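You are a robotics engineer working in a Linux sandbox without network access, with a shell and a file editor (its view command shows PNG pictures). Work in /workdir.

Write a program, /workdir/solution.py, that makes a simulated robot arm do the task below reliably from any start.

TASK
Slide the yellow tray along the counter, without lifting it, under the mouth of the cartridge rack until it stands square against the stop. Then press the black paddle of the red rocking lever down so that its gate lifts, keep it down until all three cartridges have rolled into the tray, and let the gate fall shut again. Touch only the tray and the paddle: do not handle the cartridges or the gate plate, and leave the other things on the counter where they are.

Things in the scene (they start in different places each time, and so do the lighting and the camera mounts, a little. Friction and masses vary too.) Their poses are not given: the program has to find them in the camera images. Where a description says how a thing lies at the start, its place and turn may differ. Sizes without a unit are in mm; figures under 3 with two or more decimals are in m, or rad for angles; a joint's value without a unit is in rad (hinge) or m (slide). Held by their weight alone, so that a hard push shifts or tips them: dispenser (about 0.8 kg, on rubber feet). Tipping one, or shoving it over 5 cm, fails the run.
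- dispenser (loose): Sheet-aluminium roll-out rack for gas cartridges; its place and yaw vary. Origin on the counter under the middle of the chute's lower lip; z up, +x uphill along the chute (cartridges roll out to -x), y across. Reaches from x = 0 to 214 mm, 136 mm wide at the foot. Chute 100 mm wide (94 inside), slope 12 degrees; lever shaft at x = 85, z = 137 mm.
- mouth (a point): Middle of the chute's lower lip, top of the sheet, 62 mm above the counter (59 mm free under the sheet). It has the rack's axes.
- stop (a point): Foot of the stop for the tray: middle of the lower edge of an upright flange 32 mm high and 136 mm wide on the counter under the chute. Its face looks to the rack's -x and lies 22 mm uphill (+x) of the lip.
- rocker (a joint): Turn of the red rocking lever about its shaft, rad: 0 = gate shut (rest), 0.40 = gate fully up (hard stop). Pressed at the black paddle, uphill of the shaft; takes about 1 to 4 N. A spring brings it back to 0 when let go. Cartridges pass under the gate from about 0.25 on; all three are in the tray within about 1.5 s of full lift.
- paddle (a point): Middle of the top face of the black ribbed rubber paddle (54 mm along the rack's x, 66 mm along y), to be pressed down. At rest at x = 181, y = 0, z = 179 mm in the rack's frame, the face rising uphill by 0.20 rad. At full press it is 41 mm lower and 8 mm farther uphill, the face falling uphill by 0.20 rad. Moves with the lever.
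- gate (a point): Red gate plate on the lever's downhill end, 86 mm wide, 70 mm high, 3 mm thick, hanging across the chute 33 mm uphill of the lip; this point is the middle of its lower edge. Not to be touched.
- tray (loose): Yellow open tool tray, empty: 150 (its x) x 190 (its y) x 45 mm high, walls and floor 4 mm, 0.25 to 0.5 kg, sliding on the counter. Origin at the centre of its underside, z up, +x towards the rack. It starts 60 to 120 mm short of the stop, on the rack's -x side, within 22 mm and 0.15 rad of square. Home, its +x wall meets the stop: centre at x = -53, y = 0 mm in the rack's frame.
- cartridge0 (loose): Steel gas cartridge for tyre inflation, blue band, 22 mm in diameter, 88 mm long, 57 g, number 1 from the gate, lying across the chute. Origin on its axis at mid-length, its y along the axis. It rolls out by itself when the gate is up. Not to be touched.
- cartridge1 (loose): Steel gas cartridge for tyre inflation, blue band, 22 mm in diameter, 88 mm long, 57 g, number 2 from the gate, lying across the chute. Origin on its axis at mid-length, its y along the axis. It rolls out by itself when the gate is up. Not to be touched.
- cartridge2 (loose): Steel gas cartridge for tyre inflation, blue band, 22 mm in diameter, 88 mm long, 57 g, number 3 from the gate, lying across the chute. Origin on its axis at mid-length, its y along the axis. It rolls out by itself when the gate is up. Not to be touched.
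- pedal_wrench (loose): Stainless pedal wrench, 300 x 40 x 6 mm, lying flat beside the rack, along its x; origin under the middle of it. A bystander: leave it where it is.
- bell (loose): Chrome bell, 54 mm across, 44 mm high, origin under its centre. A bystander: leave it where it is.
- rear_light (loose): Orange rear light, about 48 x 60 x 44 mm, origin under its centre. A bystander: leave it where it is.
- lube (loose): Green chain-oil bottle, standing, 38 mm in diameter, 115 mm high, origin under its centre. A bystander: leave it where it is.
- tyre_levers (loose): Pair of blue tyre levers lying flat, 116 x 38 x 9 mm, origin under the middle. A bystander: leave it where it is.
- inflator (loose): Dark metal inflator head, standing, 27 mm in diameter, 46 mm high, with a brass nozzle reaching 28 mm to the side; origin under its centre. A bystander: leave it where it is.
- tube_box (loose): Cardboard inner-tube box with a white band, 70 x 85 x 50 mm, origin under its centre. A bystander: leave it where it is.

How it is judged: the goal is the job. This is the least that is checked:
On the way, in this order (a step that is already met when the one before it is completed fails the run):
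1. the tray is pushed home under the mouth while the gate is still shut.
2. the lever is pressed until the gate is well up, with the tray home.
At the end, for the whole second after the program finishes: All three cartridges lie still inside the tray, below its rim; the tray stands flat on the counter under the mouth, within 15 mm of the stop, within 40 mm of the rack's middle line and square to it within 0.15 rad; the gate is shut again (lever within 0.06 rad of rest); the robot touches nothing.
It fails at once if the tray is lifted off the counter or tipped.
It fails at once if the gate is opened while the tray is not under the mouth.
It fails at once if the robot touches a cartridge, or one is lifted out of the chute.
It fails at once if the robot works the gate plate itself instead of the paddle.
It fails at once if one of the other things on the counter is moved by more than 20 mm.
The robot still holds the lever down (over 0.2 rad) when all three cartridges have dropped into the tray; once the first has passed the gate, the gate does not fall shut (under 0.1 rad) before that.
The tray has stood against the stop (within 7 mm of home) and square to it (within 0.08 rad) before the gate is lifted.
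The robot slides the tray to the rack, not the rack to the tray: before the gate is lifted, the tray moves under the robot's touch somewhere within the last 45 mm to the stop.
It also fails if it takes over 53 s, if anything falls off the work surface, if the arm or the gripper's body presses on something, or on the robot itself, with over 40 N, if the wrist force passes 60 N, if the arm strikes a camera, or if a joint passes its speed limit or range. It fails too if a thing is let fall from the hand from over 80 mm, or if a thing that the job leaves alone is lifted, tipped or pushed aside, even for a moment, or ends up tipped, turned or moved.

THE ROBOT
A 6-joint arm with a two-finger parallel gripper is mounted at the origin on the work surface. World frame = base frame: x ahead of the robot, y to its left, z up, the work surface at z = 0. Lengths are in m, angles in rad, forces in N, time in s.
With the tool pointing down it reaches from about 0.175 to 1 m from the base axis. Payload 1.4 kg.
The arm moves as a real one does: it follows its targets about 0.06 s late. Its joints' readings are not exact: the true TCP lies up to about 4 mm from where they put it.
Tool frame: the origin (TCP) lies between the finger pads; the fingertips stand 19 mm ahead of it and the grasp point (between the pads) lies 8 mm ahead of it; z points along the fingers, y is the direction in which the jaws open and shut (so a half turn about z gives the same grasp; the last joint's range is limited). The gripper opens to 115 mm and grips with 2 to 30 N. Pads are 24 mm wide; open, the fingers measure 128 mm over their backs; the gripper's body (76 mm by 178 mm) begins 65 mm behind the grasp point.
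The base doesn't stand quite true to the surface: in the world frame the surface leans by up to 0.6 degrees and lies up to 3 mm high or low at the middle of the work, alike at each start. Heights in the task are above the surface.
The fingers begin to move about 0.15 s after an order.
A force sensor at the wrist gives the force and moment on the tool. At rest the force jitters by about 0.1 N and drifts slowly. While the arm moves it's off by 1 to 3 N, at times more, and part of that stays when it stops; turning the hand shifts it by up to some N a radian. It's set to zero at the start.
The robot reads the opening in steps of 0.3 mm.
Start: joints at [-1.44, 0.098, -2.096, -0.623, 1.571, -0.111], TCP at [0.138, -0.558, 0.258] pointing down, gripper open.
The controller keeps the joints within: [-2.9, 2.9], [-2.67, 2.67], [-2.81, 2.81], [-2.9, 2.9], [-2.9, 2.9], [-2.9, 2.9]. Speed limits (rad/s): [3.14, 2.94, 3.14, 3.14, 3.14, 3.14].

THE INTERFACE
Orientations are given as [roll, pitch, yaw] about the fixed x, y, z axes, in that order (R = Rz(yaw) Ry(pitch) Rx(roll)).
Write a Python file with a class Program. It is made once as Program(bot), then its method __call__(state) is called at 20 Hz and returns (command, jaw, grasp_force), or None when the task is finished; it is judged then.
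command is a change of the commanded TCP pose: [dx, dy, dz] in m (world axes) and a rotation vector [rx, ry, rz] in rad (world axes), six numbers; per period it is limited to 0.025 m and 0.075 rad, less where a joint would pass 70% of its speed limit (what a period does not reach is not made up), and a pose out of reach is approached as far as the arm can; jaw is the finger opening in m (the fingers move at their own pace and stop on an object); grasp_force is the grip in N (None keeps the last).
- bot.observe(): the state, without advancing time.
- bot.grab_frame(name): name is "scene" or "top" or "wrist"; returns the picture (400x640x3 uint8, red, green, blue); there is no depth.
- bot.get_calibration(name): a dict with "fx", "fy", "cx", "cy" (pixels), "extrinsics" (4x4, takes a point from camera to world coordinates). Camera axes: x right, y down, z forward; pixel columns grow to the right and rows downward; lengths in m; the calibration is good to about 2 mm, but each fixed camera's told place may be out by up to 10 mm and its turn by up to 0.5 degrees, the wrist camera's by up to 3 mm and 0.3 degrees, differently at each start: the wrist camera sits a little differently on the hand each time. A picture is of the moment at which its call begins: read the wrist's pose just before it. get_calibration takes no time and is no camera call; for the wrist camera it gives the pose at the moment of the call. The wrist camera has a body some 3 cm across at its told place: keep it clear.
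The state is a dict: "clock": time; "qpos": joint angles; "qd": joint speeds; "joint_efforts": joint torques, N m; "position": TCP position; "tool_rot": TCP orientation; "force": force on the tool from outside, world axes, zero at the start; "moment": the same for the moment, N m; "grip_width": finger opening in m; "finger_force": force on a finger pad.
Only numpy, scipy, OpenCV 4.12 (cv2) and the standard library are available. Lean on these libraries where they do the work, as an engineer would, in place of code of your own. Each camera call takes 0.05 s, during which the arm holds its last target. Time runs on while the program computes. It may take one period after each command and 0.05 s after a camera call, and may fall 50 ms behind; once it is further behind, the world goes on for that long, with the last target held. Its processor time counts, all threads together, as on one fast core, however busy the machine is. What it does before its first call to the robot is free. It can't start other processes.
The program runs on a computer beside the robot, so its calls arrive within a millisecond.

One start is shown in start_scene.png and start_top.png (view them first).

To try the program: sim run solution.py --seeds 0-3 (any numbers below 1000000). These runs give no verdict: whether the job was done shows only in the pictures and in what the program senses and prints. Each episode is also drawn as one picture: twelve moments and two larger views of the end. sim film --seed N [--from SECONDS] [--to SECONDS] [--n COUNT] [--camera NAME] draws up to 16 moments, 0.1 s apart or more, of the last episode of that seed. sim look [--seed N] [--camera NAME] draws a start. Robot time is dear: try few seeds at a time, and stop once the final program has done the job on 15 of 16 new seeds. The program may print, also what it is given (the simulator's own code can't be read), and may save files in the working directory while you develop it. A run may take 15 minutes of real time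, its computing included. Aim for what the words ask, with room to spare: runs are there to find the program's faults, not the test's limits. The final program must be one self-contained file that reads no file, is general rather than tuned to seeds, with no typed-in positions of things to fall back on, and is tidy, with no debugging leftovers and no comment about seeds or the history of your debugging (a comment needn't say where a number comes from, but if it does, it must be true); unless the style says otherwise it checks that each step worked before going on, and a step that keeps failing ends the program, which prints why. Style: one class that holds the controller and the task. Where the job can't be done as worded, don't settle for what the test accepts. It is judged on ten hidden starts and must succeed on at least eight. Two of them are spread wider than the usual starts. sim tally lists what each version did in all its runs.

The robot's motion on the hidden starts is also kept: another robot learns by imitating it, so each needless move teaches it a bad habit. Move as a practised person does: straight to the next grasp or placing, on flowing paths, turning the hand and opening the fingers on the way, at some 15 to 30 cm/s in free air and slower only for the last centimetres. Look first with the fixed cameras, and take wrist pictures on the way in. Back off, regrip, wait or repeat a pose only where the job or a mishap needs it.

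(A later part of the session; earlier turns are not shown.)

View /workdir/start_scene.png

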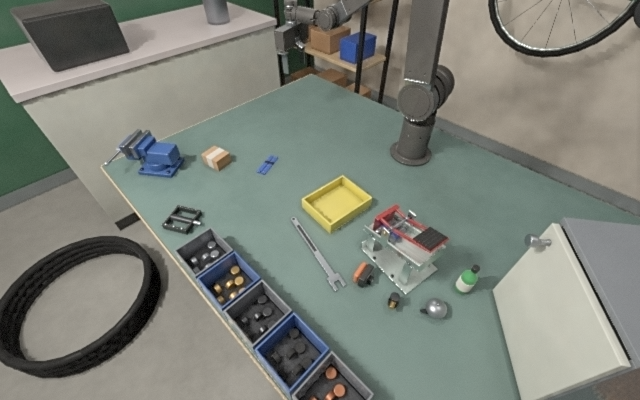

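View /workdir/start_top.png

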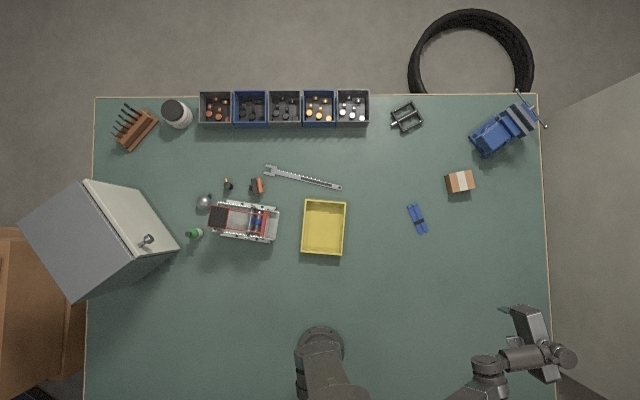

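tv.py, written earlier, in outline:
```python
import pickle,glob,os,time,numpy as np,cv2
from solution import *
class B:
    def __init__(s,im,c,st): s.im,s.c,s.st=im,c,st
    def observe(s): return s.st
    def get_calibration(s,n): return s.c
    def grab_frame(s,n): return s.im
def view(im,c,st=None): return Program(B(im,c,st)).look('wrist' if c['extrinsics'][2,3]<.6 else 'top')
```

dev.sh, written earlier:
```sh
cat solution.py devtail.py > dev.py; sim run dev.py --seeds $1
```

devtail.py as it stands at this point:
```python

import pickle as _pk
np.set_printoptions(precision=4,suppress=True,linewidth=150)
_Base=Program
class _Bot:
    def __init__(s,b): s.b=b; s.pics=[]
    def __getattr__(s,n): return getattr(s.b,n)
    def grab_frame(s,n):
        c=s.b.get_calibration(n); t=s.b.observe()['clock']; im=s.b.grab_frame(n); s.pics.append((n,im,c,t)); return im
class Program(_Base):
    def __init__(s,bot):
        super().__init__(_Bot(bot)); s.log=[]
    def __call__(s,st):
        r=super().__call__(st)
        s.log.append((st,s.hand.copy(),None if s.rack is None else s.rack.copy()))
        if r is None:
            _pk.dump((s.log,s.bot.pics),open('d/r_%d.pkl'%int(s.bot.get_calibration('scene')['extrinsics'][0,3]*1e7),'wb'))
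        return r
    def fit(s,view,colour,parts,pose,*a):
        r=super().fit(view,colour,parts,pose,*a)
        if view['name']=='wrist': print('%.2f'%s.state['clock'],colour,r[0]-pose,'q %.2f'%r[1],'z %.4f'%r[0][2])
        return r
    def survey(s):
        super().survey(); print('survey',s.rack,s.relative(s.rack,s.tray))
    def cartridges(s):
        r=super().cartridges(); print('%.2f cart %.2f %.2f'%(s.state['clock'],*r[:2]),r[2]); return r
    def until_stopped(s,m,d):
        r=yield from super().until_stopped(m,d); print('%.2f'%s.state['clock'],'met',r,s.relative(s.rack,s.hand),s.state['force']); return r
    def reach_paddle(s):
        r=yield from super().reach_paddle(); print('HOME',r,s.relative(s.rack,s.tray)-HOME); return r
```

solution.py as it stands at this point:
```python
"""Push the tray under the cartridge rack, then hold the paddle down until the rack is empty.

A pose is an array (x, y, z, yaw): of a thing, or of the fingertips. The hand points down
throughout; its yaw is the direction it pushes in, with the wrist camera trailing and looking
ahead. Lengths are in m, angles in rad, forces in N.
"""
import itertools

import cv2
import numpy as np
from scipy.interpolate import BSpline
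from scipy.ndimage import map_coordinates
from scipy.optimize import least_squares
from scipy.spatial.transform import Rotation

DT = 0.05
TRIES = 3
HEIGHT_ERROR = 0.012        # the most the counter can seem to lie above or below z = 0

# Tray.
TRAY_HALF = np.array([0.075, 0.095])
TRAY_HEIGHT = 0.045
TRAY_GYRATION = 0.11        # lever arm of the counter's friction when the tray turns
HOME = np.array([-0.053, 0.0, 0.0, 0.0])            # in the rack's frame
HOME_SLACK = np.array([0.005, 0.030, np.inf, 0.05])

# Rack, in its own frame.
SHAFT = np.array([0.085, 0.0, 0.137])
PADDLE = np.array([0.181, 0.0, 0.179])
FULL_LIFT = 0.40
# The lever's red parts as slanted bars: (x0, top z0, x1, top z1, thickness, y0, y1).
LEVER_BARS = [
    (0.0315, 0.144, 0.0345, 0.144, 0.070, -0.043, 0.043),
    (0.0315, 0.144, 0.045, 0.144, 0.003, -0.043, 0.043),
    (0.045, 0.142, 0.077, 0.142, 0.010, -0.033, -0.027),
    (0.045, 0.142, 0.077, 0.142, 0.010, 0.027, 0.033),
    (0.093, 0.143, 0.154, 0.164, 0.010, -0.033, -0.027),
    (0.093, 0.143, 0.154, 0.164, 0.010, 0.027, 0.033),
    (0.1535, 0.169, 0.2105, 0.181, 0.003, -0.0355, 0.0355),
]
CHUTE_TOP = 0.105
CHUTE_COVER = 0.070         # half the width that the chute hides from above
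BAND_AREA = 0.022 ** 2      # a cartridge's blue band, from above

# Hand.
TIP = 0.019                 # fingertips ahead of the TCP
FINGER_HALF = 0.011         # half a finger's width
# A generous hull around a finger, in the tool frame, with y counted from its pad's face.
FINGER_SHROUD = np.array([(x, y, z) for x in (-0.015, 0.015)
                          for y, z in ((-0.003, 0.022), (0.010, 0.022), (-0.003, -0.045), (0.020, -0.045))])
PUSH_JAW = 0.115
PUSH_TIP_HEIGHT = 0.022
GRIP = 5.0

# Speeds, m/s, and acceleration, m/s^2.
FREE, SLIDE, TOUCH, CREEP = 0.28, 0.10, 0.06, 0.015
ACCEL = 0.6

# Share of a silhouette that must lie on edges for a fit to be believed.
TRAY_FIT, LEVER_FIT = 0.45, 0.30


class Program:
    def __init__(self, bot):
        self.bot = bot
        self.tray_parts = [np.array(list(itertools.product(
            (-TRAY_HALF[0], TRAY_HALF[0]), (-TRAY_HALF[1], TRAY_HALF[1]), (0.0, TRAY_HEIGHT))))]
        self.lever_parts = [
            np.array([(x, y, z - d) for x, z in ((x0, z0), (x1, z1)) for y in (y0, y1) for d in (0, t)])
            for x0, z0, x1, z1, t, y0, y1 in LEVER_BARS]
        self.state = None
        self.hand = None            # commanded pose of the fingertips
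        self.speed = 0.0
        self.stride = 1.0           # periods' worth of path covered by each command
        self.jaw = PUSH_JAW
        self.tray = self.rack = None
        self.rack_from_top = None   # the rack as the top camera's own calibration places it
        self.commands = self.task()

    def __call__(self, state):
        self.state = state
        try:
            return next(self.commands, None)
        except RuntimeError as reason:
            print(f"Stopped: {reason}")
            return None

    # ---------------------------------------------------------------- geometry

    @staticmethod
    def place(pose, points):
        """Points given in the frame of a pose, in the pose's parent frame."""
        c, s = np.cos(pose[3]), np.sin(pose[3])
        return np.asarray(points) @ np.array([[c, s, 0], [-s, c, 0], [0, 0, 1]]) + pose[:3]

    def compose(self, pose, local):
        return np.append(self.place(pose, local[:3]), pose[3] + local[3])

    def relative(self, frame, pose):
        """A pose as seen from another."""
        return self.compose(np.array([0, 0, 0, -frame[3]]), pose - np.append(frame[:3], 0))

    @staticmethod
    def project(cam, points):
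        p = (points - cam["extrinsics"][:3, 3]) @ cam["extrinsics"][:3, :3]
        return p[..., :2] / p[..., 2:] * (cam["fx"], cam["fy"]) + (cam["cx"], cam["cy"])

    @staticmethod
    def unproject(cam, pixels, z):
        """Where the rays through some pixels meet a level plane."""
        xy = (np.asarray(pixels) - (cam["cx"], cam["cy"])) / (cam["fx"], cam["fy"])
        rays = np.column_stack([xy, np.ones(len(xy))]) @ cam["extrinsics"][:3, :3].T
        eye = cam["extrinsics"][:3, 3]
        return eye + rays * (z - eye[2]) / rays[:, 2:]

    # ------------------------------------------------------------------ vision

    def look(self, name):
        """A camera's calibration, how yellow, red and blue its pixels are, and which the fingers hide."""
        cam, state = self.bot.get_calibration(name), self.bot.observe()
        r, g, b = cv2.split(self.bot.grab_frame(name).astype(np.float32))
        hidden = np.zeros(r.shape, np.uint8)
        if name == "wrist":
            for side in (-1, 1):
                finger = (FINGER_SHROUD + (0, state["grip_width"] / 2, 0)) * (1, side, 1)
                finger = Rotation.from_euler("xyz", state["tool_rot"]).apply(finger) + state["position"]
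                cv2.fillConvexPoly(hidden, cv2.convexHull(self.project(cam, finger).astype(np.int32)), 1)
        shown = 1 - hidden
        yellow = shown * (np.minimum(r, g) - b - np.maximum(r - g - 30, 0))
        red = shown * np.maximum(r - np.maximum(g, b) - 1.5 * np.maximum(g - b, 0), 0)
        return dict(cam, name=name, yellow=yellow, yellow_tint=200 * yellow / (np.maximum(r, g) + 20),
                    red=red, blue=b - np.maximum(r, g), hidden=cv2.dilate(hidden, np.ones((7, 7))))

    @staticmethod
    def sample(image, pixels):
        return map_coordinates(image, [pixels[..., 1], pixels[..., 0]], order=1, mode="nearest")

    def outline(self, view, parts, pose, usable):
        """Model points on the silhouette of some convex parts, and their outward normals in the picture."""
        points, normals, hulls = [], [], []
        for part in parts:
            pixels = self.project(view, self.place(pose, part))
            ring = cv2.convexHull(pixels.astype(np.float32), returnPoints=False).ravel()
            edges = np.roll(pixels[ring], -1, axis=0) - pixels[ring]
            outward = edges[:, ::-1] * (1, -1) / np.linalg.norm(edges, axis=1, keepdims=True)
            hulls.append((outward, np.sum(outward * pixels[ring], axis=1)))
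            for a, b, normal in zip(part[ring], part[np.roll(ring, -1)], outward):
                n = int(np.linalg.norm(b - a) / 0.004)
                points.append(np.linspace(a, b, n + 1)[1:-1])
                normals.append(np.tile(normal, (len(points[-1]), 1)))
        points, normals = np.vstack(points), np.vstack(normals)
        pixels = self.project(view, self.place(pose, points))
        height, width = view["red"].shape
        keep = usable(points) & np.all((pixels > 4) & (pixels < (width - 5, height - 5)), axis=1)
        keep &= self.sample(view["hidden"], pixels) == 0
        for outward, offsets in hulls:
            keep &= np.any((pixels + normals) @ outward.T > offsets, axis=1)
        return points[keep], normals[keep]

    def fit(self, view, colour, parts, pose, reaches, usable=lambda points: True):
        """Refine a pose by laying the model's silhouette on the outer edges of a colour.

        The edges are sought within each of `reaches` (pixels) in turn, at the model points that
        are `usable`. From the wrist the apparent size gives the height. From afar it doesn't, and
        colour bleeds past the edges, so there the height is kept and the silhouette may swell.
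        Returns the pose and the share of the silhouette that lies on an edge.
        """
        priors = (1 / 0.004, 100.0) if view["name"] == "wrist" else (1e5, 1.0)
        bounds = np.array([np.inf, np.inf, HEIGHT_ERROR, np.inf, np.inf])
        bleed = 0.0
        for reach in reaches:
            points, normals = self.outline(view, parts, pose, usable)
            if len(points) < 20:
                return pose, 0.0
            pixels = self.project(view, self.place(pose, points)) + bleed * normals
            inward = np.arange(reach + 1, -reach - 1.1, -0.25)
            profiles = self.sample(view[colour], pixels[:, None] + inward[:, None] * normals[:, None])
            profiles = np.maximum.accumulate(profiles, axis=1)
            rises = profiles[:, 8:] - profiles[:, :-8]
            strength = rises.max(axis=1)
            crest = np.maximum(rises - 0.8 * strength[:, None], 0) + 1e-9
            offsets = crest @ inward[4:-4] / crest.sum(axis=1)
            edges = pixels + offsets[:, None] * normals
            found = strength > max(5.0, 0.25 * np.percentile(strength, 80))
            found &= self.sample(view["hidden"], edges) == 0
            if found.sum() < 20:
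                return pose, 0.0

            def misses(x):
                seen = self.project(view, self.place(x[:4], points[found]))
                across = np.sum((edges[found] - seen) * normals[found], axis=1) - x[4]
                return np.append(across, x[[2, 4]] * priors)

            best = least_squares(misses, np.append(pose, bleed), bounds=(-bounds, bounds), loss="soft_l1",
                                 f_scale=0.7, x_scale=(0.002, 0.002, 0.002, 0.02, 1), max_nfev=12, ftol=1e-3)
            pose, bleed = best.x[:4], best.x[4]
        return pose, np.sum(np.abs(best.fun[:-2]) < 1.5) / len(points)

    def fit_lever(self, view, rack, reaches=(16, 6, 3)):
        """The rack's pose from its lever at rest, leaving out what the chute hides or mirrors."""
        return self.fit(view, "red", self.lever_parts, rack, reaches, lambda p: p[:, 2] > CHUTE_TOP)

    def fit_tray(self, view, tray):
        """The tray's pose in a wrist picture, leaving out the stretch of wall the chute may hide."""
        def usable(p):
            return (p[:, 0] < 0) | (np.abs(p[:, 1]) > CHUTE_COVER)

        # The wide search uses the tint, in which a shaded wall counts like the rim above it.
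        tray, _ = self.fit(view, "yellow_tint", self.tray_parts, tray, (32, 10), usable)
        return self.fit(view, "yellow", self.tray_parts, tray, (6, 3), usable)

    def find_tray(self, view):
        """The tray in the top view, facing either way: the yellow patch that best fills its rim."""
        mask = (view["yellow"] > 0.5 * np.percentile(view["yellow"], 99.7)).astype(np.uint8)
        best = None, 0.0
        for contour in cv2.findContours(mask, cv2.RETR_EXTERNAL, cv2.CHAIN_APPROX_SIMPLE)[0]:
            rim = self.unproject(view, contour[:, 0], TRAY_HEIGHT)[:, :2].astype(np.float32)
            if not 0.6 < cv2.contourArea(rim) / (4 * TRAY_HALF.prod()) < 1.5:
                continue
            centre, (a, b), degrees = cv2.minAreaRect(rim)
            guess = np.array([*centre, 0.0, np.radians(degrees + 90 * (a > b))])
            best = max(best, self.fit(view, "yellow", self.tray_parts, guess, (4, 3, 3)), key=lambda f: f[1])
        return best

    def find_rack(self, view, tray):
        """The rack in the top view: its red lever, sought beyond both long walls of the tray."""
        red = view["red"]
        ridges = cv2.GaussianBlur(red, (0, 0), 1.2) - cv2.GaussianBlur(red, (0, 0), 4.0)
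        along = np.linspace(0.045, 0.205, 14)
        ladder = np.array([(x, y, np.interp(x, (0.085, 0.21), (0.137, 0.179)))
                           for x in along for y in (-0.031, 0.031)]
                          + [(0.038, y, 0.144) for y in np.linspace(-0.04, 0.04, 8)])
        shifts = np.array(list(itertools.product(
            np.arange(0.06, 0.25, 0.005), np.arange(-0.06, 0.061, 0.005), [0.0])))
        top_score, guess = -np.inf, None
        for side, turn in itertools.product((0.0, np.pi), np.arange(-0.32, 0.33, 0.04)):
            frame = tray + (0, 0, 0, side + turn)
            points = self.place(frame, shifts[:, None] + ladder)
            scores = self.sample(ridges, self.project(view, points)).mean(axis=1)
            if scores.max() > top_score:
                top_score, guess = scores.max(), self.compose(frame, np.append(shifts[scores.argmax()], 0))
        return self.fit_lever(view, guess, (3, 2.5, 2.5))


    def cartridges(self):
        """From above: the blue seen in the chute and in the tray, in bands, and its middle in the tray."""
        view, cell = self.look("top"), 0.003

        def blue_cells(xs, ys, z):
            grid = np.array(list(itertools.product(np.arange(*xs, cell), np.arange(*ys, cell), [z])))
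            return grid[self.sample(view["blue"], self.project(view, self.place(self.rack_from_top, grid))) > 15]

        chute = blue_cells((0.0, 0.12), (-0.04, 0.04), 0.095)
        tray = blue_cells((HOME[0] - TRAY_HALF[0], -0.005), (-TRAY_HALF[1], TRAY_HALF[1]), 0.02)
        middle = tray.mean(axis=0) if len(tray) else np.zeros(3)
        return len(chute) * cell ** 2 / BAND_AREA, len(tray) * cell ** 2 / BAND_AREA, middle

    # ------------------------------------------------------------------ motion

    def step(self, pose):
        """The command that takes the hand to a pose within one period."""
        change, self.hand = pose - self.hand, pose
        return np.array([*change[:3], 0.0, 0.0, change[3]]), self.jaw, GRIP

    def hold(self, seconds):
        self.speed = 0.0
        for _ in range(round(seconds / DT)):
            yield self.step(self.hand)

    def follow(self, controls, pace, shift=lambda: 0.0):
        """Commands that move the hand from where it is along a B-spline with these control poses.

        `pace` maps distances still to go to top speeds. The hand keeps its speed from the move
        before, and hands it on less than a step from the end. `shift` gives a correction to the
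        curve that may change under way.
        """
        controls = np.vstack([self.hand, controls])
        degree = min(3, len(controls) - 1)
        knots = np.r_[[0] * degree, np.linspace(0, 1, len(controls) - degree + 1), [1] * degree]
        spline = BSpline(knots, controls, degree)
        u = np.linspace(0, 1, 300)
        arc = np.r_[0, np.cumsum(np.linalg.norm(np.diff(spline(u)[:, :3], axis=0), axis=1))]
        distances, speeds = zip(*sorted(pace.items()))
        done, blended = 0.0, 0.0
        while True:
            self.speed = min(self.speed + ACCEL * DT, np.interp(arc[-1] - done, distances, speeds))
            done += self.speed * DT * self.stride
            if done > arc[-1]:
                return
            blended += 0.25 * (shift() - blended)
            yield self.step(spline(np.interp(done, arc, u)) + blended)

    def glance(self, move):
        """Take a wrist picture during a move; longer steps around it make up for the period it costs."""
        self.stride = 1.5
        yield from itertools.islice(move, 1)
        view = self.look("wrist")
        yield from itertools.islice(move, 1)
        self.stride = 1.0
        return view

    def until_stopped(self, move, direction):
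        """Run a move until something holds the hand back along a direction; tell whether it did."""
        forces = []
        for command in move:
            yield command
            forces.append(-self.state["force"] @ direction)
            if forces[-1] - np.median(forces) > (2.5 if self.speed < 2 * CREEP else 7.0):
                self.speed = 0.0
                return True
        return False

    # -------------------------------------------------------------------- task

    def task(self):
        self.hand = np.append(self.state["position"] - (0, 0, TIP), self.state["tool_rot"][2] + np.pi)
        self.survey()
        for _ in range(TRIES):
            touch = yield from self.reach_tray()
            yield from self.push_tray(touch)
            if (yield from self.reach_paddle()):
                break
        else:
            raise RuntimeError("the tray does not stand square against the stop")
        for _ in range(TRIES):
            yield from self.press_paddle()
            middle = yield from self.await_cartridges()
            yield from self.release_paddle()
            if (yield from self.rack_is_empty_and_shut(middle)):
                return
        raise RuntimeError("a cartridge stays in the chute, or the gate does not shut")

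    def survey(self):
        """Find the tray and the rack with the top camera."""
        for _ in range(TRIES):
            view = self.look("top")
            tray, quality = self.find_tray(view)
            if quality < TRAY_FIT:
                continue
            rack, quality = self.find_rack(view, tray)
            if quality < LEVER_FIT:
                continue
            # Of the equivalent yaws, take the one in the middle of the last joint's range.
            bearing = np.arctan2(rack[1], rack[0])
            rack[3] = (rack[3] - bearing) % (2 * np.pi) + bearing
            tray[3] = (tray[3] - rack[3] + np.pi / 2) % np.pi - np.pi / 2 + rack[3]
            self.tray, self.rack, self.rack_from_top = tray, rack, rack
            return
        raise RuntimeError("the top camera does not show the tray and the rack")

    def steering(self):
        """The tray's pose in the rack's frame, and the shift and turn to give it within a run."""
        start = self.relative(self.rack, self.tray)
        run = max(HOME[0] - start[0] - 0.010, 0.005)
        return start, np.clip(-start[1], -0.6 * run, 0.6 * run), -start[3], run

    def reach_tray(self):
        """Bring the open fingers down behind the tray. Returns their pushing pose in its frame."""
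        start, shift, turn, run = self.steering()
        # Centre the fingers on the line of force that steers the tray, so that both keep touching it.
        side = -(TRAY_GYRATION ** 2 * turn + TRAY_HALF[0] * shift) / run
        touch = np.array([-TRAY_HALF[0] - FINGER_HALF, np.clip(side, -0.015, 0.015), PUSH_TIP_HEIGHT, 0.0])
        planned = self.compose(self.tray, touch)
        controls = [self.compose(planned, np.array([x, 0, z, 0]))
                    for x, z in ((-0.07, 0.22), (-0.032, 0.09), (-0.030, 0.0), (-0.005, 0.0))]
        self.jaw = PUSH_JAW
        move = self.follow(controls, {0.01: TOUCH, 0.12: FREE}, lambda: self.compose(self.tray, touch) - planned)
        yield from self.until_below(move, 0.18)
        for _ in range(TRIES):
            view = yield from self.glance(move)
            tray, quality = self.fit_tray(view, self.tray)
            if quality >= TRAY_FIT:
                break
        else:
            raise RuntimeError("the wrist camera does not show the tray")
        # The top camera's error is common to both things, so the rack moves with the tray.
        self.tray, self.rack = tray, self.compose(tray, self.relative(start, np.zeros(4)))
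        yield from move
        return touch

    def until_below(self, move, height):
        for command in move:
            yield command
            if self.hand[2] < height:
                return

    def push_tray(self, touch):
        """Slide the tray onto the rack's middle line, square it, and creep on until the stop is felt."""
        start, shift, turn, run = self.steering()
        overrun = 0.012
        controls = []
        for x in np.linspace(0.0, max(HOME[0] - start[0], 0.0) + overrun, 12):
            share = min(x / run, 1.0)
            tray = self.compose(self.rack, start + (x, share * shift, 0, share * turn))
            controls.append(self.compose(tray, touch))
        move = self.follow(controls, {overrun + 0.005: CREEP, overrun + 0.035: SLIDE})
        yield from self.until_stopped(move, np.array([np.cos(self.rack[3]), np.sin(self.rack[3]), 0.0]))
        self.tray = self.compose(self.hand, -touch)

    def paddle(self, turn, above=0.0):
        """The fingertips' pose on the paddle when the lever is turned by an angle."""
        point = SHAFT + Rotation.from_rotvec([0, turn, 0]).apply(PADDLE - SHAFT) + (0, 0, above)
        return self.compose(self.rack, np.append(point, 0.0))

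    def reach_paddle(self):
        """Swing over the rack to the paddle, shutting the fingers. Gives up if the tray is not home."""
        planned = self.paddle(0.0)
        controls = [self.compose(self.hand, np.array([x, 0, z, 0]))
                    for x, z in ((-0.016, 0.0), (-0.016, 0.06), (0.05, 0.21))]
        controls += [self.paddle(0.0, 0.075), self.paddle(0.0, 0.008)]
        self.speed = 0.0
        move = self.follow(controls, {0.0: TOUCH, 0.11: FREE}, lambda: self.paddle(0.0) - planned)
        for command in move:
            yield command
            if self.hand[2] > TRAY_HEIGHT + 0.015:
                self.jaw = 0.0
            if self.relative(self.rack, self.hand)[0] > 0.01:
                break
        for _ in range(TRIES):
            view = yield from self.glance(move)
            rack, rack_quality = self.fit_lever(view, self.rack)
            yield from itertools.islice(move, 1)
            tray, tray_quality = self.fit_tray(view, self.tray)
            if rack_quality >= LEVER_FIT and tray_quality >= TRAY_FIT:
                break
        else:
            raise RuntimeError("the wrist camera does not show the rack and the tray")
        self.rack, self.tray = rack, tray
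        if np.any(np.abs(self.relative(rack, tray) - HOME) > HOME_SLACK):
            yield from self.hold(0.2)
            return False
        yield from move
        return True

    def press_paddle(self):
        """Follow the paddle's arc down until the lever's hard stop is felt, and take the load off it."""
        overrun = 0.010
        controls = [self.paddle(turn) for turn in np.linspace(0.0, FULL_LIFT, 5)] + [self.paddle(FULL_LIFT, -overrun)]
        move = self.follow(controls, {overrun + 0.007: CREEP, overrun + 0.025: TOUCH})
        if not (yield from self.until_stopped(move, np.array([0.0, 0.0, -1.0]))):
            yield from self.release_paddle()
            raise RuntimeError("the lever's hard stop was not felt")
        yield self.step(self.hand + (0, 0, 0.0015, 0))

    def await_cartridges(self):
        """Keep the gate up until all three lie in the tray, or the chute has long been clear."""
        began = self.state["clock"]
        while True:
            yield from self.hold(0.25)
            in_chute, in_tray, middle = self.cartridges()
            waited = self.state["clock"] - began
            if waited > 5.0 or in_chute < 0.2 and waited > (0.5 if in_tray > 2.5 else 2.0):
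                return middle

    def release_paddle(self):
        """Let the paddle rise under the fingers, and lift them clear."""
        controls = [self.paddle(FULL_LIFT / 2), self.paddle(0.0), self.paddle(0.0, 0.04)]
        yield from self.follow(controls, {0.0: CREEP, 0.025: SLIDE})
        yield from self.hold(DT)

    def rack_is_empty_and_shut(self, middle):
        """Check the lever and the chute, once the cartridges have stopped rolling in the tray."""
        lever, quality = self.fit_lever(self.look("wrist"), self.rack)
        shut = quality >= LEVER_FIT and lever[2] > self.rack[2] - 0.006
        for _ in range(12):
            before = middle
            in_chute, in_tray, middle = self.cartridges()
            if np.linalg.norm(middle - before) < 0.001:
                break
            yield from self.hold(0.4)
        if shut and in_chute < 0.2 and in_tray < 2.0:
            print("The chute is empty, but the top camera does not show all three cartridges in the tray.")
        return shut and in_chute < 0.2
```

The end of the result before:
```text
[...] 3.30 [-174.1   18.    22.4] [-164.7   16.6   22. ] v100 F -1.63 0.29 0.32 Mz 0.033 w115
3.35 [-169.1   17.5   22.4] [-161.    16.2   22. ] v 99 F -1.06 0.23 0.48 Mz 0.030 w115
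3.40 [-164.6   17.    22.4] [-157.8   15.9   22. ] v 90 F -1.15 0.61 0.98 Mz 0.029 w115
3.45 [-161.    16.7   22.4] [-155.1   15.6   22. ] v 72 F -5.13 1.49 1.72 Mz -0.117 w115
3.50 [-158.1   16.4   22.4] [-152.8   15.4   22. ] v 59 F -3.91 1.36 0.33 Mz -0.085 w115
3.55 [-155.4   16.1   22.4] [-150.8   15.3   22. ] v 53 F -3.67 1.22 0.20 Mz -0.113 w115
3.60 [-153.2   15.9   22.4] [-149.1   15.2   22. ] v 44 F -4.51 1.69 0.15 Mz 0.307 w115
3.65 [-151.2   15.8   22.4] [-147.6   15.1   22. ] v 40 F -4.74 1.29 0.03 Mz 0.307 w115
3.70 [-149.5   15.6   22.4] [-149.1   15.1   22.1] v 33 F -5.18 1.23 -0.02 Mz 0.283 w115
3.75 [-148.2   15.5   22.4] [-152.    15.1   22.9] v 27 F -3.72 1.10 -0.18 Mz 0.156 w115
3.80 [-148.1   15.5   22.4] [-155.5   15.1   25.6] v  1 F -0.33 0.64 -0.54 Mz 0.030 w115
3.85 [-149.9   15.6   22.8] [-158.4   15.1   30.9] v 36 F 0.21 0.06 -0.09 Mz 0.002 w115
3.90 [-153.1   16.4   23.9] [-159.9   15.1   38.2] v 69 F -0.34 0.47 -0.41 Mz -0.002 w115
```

```bash
cd /workdir; python3 - <<'E'
s=open('solution.py').read()
def rep(a,b):
    global s
    assert s.count(a)==1,a
    s=s.replace(a,b)
a=s.index('    def until_stopped');b=s.index('    # -------------------------------------------------------------------- task')
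s=s[:a]+'''    @staticmethod
    def until(move, condition):
        """Run a move until a condition holds; the rest of it can be run later."""
        for command in move:
            yield command
            if condition():
                return

    def until_stopped(self, move, direction, forces):
        """Run a move until the push along a direction jumps above the `forces` felt so far; tell whether it did."""
        for command in move:
            yield command
            forces.append(-self.state["force"] @ direction)
            if len(forces) > 8 and forces[-1] - np.median(forces) > (1.5 if self.speed < 2 * CREEP else 2.5):
                self.speed = 0.0
                return True
        return False

'''+s[b:]
rep('''    def until_below(self, move, height):
        for command in move:
            yield command
            if self.hand[2] < height:
                return

''','')
rep("self.until_below(move, 0.18)","self.until(move, lambda: self.hand[2] < 0.18)")
rep('''        for command in move:
            yield command
            if self.hand[2] > TRAY_HEIGHT + 0.015:
                self.jaw = 0.0
            if self.relative(self.rack, self.hand)[0] > 0.01:
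                break
''','''        yield from self.until(move, lambda: self.relative(self.rack, self.hand)[0] > -0.015)
        self.jaw = 0.0
''')
rep('''        # The top camera's error is common''','''        tray[2] = 0.0
        # The top camera's error is common''')
rep("np.sin(self.rack[3]), 0.0]))\n","np.sin(self.rack[3]), 0.0]), self.slide_forces)\n")
rep('''        yield from self.until_stopped(move, np.array([np.cos(self.rack[3]), np.sin(self.rack[3]), 0.0]), self.slide_forces)
''','''        ahead = np.array([np.cos(self.rack[3]), np.sin(self.rack[3]), 0.0])
        yield from self.until_stopped(move, ahead, self.slide_forces)
''')
rep("np.array([0.0, 0.0, -1.0])))","np.array([0.0, 0.0, -1.0]), []))")
rep("        self.commands = self.task()","        self.slide_forces = []\n        self.commands = self.task()")
rep("overrun = 0.012","overrun = 0.014")
rep("{overrun + 0.005: CREEP, overrun + 0.035: SLIDE}","{overrun + 0.005: CREEP, overrun + 0.030: SLIDE}")
rep("{0.01: TOUCH, 0.12: FREE}","{0.005: TOUCH, 0.10: FREE}")
rep("(0, 0, 0.0015, 0)","(0, 0, 0.002, 0)")
rep("else 2.0):","else 1.5):")
rep("TRAY_FIT, LEVER_FIT = 0.45, 0.30","TRAY_FIT, LEVER_FIT = 0.6, 0.4")
rep('''        self.state = state
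        try:
''','''        self.state = state
        try:
            if np.linalg.norm(state["force"]) > COLLISION_FORCE:
                raise RuntimeError("the hand has run into something")
''')
rep("GRIP = 5.0\n","GRIP = 5.0\nCOLLISION_FORCE = 25.0\n")
open('solution.py','w').write(s)
s=open('devtail.py').read()
a=s.index("    def fit(");b=s.index("    def survey")
s=s[:a]+'''    def fit_tray(s,view,pose):
        r=super().fit_tray(view,pose); print('%.2f'%s.state['clock'],'tray',r[0]-pose,'q %.2f'%r[1],'z %.4f'%r[0][2]); return r
    def fit_lever(s,view,pose,*a):
        r=super().fit_lever(view,pose,*a); print('%.2f'%s.state['clock'],'lever',r[0]-pose,'q %.2f'%r[1],'z %.4f'%r[0][2]); return r
'''+s[b:]
s=s.replace("(s,m,d)","(s,m,d,f)").replace("until_stopped(m,d)","until_stopped(m,d,f)").replace(",s.state['force'])",",'F %.1f med %.1f'%(f[-1],np.median(f)))")
open('devtail.py','w').write(s)
E
sh dev.sh 4-7
```

```text
seed 4: ran (12.77 s, 0.07 s of it while the program computed)
  peaks (forces smoothed over 0.04 s; joint_speed as a share of its limit): {'wrist_N': 8.59, 'joint_speed': 0.39}
  printed:
    0.00 lever [-0.0004  0.0015 -0.      0.002 ] q 0.90 z -0.0000
    survey [ 0.5241  0.1631 -0.      1.3097] [-0.1113  0.0194  0.      0.038 ]
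    2.48 tray [ 0.0061 -0.0027  0.0033  0.0166] q 0.96 z 0.0033
    4.88 met True [-0.1335  0.015   0.022  -0.    ] F 4.8 med 1.0
    6.17 lever [0.0029 0.0048 0.003  0.0024] q 0.68 z 0.0030
    6.22 tray [-0.0003  0.0001  0.0048  0.0027] q 1.00 z 0.0048
    HOME True [0.0002 0.0021 0.0018 0.0003]
    8.43 met True [ 0.1896  0.      0.1402 -0.    ] F 6.7 med 1.4
    8.72 cart 0.00 1.13 [-0.0677 -0.0074  0.02  ]
    9.03 cart 0.00 1.12 [-0.0681 -0.0073  0.02  ]
    9.32 cart 0.00 1.12 [-0.0681 -0.0073  0.02  ]
    9.62 cart 0.00 1.10 [-0.0685 -0.0072  0.02  ]
    9.93 cart 0.00 1.10 [-0.0685 -0.0072  0.02  ]
    10.22 cart 0.00 1.12 [-0.068  -0.0073  0.02  ]
    11.38 lever [ 0.0005 -0.0016  0.0023 -0.0017] q 0.57 z 0.0053
    11.38 cart 0.00 1.08 [-0.0689 -0.0074  0.02  ]
    The chute is empty, but the top camera does not show all three cartridges in the tray.
seed 5: ran (13.35 s, 0.2 s of it while the program computed)
  peaks (forces smoothed over 0.04 s; joint_speed as a share of its limit): {'wrist_N': 5.49, 'joint_speed': 0.31}
  printed:
    0.00 lever [-0.0042  0.003  -0.     -0.0241] q 0.94 z -0.0000
    survey [ 0.5324  0.1973 -0.      1.44  ] [-0.1476  0.0019  0.     -0.1359]
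    2.65 tray [ 0.001  -0.0043  0.0051  0.0083] q 0.92 z 0.0051
    5.50 met True [-0.1325 -0.015   0.022  -0.    ] F 5.8 med 0.9
    6.80 lever [-0.0004  0.0053  0.0035  0.0015] q 0.66 z 0.0035
    6.85 tray [-0.0001 -0.002   0.0061 -0.0017] q 1.00 z 0.0061
    HOME True [-0.0007 -0.0012  0.0026 -0.0032]
    9.00 met True [0.1895 0.     0.1409 0.    ] F 3.1 med 1.4
    9.30 cart 0.00 2.32 [-0.0869 -0.0066  0.02  ]
    9.60 cart 0.00 2.31 [-0.087  -0.0067  0.02  ]
    9.90 cart 0.00 2.31 [-0.087  -0.0067  0.02  ]
    10.20 cart 0.00 2.29 [-0.087  -0.0066  0.02  ]
    10.50 cart 0.00 2.31 [-0.0869 -0.0065  0.02  ]
    10.80 cart 0.00 2.32 [-0.0869 -0.0066  0.02  ]
    11.95 lever [-0.0004 -0.0017  0.0026 -0.0055] q 0.61 z 0.0062
    11.95 cart 0.00 3.05 [-0.0876 -0.0071  0.02  ]
seed 6: ran (11.35 s, 0.2 s of it while the program computed)
  peaks (forces smoothed over 0.04 s; joint_speed as a share of its limit): {'wrist_N': 6.4, 'joint_speed': 0.31}
  printed:
    0.00 lever [-0.005  -0.0004 -0.     -0.0326] q 0.76 z -0.0000
    survey [ 0.4454 -0.034  -0.      1.4889] [-0.1739 -0.0156  0.     -0.0074]
    1.95 tray [ 0.0036  0.0052  0.0079 -0.0006] q 1.00 z 0.0079
    4.40 met True [-0.1416 -0.0114  0.022  -0.    ] F 3.9 med 1.1
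    5.75 lever [ 0.0019 -0.0014  0.0061  0.0146] q 0.76 z 0.0061
    5.80 tray [0.0018 0.0002 0.0085 0.0029] q 1.00 z 0.0085
    HOME True [-0.001   0.0009  0.0023 -0.0118]
    8.15 met True [ 0.1897 -0.      0.1376  0.    ] F 4.5 med 1.7
    8.45 cart 0.00 2.81 [-0.0935 -0.0003  0.02  ]
    8.75 cart 0.00 2.83 [-0.0934 -0.0003  0.02  ]
    9.95 lever [ 0.0006 -0.0009  0.0024 -0.0045] q 0.76 z 0.0085
    9.95 cart 0.00 2.77 [-0.0936 -0.0003  0.02  ]
seed 7: ran (11.16 s, 0.11 s of it while the program computed)
  peaks (forces smoothed over 0.04 s; joint_speed as a share of its limit): {'wrist_N': 5.74, 'joint_speed': 0.34}
  printed:
    0.00 lever [ 0.0032  0.0007 -0.      0.0289] q 0.90 z -0.0000
    survey [ 0.4993  0.0166 -0.      1.4266] [-0.1108  0.0163  0.      0.1311]
    2.05 tray [0.0003 0.0026 0.0049 0.0045] q 1.00 z 0.0049
    4.20 met True [-0.1369  0.015   0.022  -0.    ] F 5.2 med 1.4
    5.55 lever [ 0.0022  0.0036  0.0054 -0.0143] q 0.68 z 0.0054
    5.60 tray [0.0021 0.0006 0.0078 0.0022] q 1.00 z 0.0078
    HOME True [-0.0009 -0.0011  0.0023  0.0165]
    7.90 met True [ 0.1896 -0.      0.1382 -0.    ] F 3.7 med 1.7
    8.20 cart 0.00 3.01 [-0.0884 -0.0033  0.02  ]
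    8.50 cart 0.00 3.03 [-0.0884 -0.0032  0.02  ]
    9.70 lever [ 0.0008 -0.0014  0.002  -0.0022] q 0.71 z 0.0075
    9.70 cart 0.00 3.07 [-0.0884 -0.0031  0.02  ]
seed 4 drawn, picture: /workdir/pics/film_21_4.png
seed 5 drawn, picture: /workdir/pics/film_21_5.png
seed 6 drawn, picture: /workdir/pics/film_21_6.png
seed 7 drawn, picture: /workdir/pics/film_21_7.png
4 run
```

```bash
cd /workdir; cat > ends.py <<'E'
import pickle,glob,os,sys,cv2,numpy as np
from tv import *
R=[]
for f in sorted(glob.glob('d/r_*'),key=os.path.getmtime)[int(sys.argv[1]):]:
    log,pics=pickle.load(open(f,'rb'));r=log[-1][2]
    tops=[p for p in pics if p[0]=='top']
    u,v=P.project(tops[0][2],P.place(r,[-.01,0,.05])).astype(int)
    R.append(np.hstack([cv2.resize(p[1][v-50:v+50,u-75:u+75,::-1],None,fx=3,fy=3,interpolation=cv2.INTER_CUBIC) for p in (tops[0],tops[1],tops[-1])]))
cv2.imwrite('m.png',np.vstack(R))
E
python3 ends.py -4
```

View /workdir/m.png

View /workdir/pics/film_21_4.png

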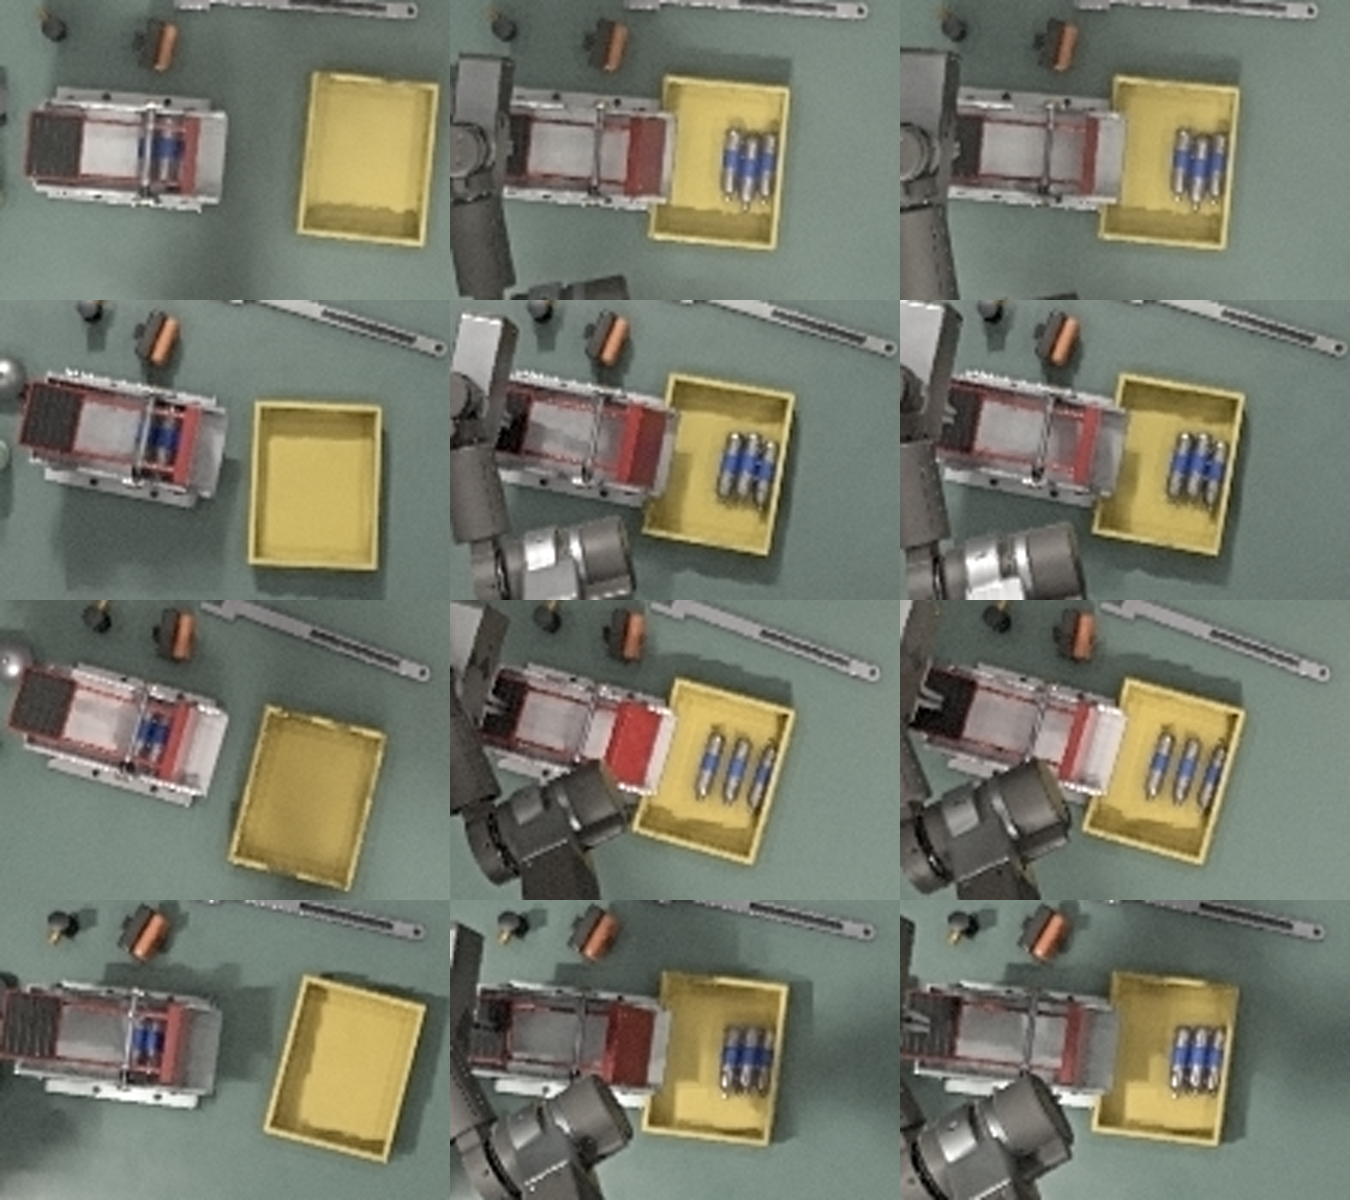

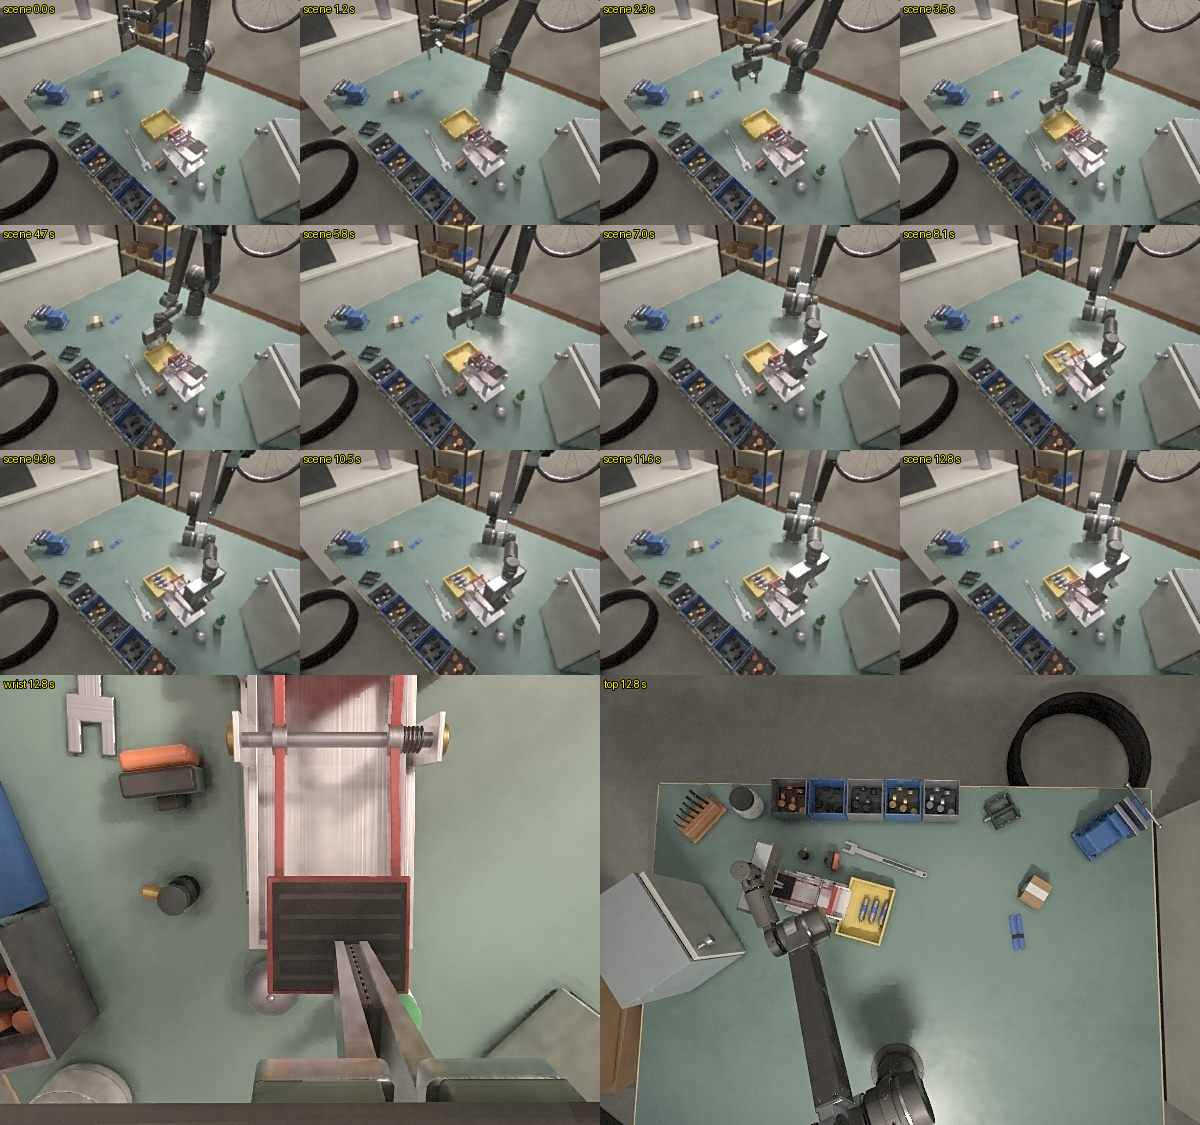

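```bash
cd /workdir; cat > v4.py <<'E'
import pickle,glob,os,sys,cv2,numpy as np,itertools
from tv import *
np.set_printoptions(precision=2)
for f in sorted(glob.glob('d/r_*'),key=os.path.getmtime)[int(sys.argv[1]):]:
    log,pics=pickle.load(open(f,'rb'));tops=[p for p in pics if p[0]=='top']
    v=view(*tops[0][1:3]);tr,q=P.find_tray(v);rk,q2=P.find_rack(v,tr)
    for n,im,c,t in (tops[0],tops[1],tops[-1]):
        r,g,b=cv2.split(im.astype('f4'));o=[]
        for xs,ys,z in (((0,.12),(-.04,.04),.095),((-.128,-.005),(-.095,.095),.02)):
            G=np.array(list(itertools.product(np.arange(*xs,.003),np.arange(*ys,.003),[z])));px=P.project(c,P.place(rk,G))
            o.append(np.array([(P.sample(F,px)>th).sum()*9/484 for F,th in((b-np.maximum(r,g),15),(b-np.maximum(r,g),8),(b-np.maximum(r,g),3),(b-r,8),(b-r,3))]))
        print('%5.1f'%t,*o)
    print()
print(' '.join('%d'%(np.linalg.norm(b[0]['position']-a[0]['position'])/(b[0]['clock']-a[0]['clock'])*1e3) for a,b in zip(log,log[1:])))
E
python3 v4.py -5
```

```text
  0.0 [1.99 2.75 3.24 2.79 3.24] [0.   0.   0.   0.   2.18]
  8.1 [0. 0. 0. 0. 0.] [2.64 3.38 3.92 3.66 4.05]
 11.5 [0. 0. 0. 0. 0.] [2.96 3.57 4.11 3.79 4.28]

  0.0 [1.13 1.99 2.64 1.99 2.64] [0. 0. 0. 0. 0.]
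  8.4 [0. 0. 0. 0. 0.] [2.81 3.51 3.89 3.55 3.9 ]
 10.0 [0. 0. 0. 0. 0.] [2.77 3.48 3.89 3.57 3.89]

  0.0 [1.67 2.42 3.24 2.51 3.24] [0.   0.   0.   0.   2.64]
  8.2 [0. 0. 0. 0. 0.] [3.01 3.64 4.26 3.92 4.3 ]
  9.8 [0. 0. 0. 0. 0.] [3.07 3.66 4.2  3.89 4.24]

  0.0 [1.43 1.8  2.1  1.8  2.1 ] [0.   0.   0.   0.   1.43]
  8.7 [0. 0. 0. 0. 0.] [1.13 1.77 2.18 1.86 2.19]
 11.4 [0. 0. 0. 0. 0.] [1.08 1.73 2.1  1.8  2.14]

  0.0 [1.58 2.1  2.45 2.1  2.45] [0.   0.   0.   0.   8.29]
  9.3 [0. 0. 0. 0. 0.] [2.32 2.96 3.4  2.99 3.4 ]
 12.0 [0. 0. 0. 0. 0.] [3.05 3.61 4.04 3.63 4.04]

0 11 44 84 122 155 182 209 236 265 283 286 284 281 278 278 280 279 279 279 279 280 278 280 280 281 279 279 279 279 278 278 279 279 280 280 280 279 279 279 278 279 279 278 278 286 272 231 271 307 312 298 273 239 205 174 147 128 112 100 89 79 71 64 63 81 94 104 103 102 101 100 99 99 99 99 99 100 99 99 93 81 66 52 41 34 27 23 19 16 14 15 13 15 15 16 15 15 16 15 14 15 14 4 7 1 31 69 98 135 180 218 247 269 291 302 300 293 287 283 281 281 281 281 280 279 279 290 272 250 299 309 310 303 295 286 265 237 210 188 169 152 138 125 111 98 82 74 67 61 54 50 54 58 62 64 64 63 62 55 47 39 32 27 23 21 19 17 15 14 14 14 14 9 4 5 3 1 1 1 2 2 2 1 1 1 0 0 0 0 0 0 0 0 0 0 0 0 0 0 0 0 0 0 0 12 39 73 108 120 119 113 105 97 96 94 95 94 87 71 53 37 27 22 18 18
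```

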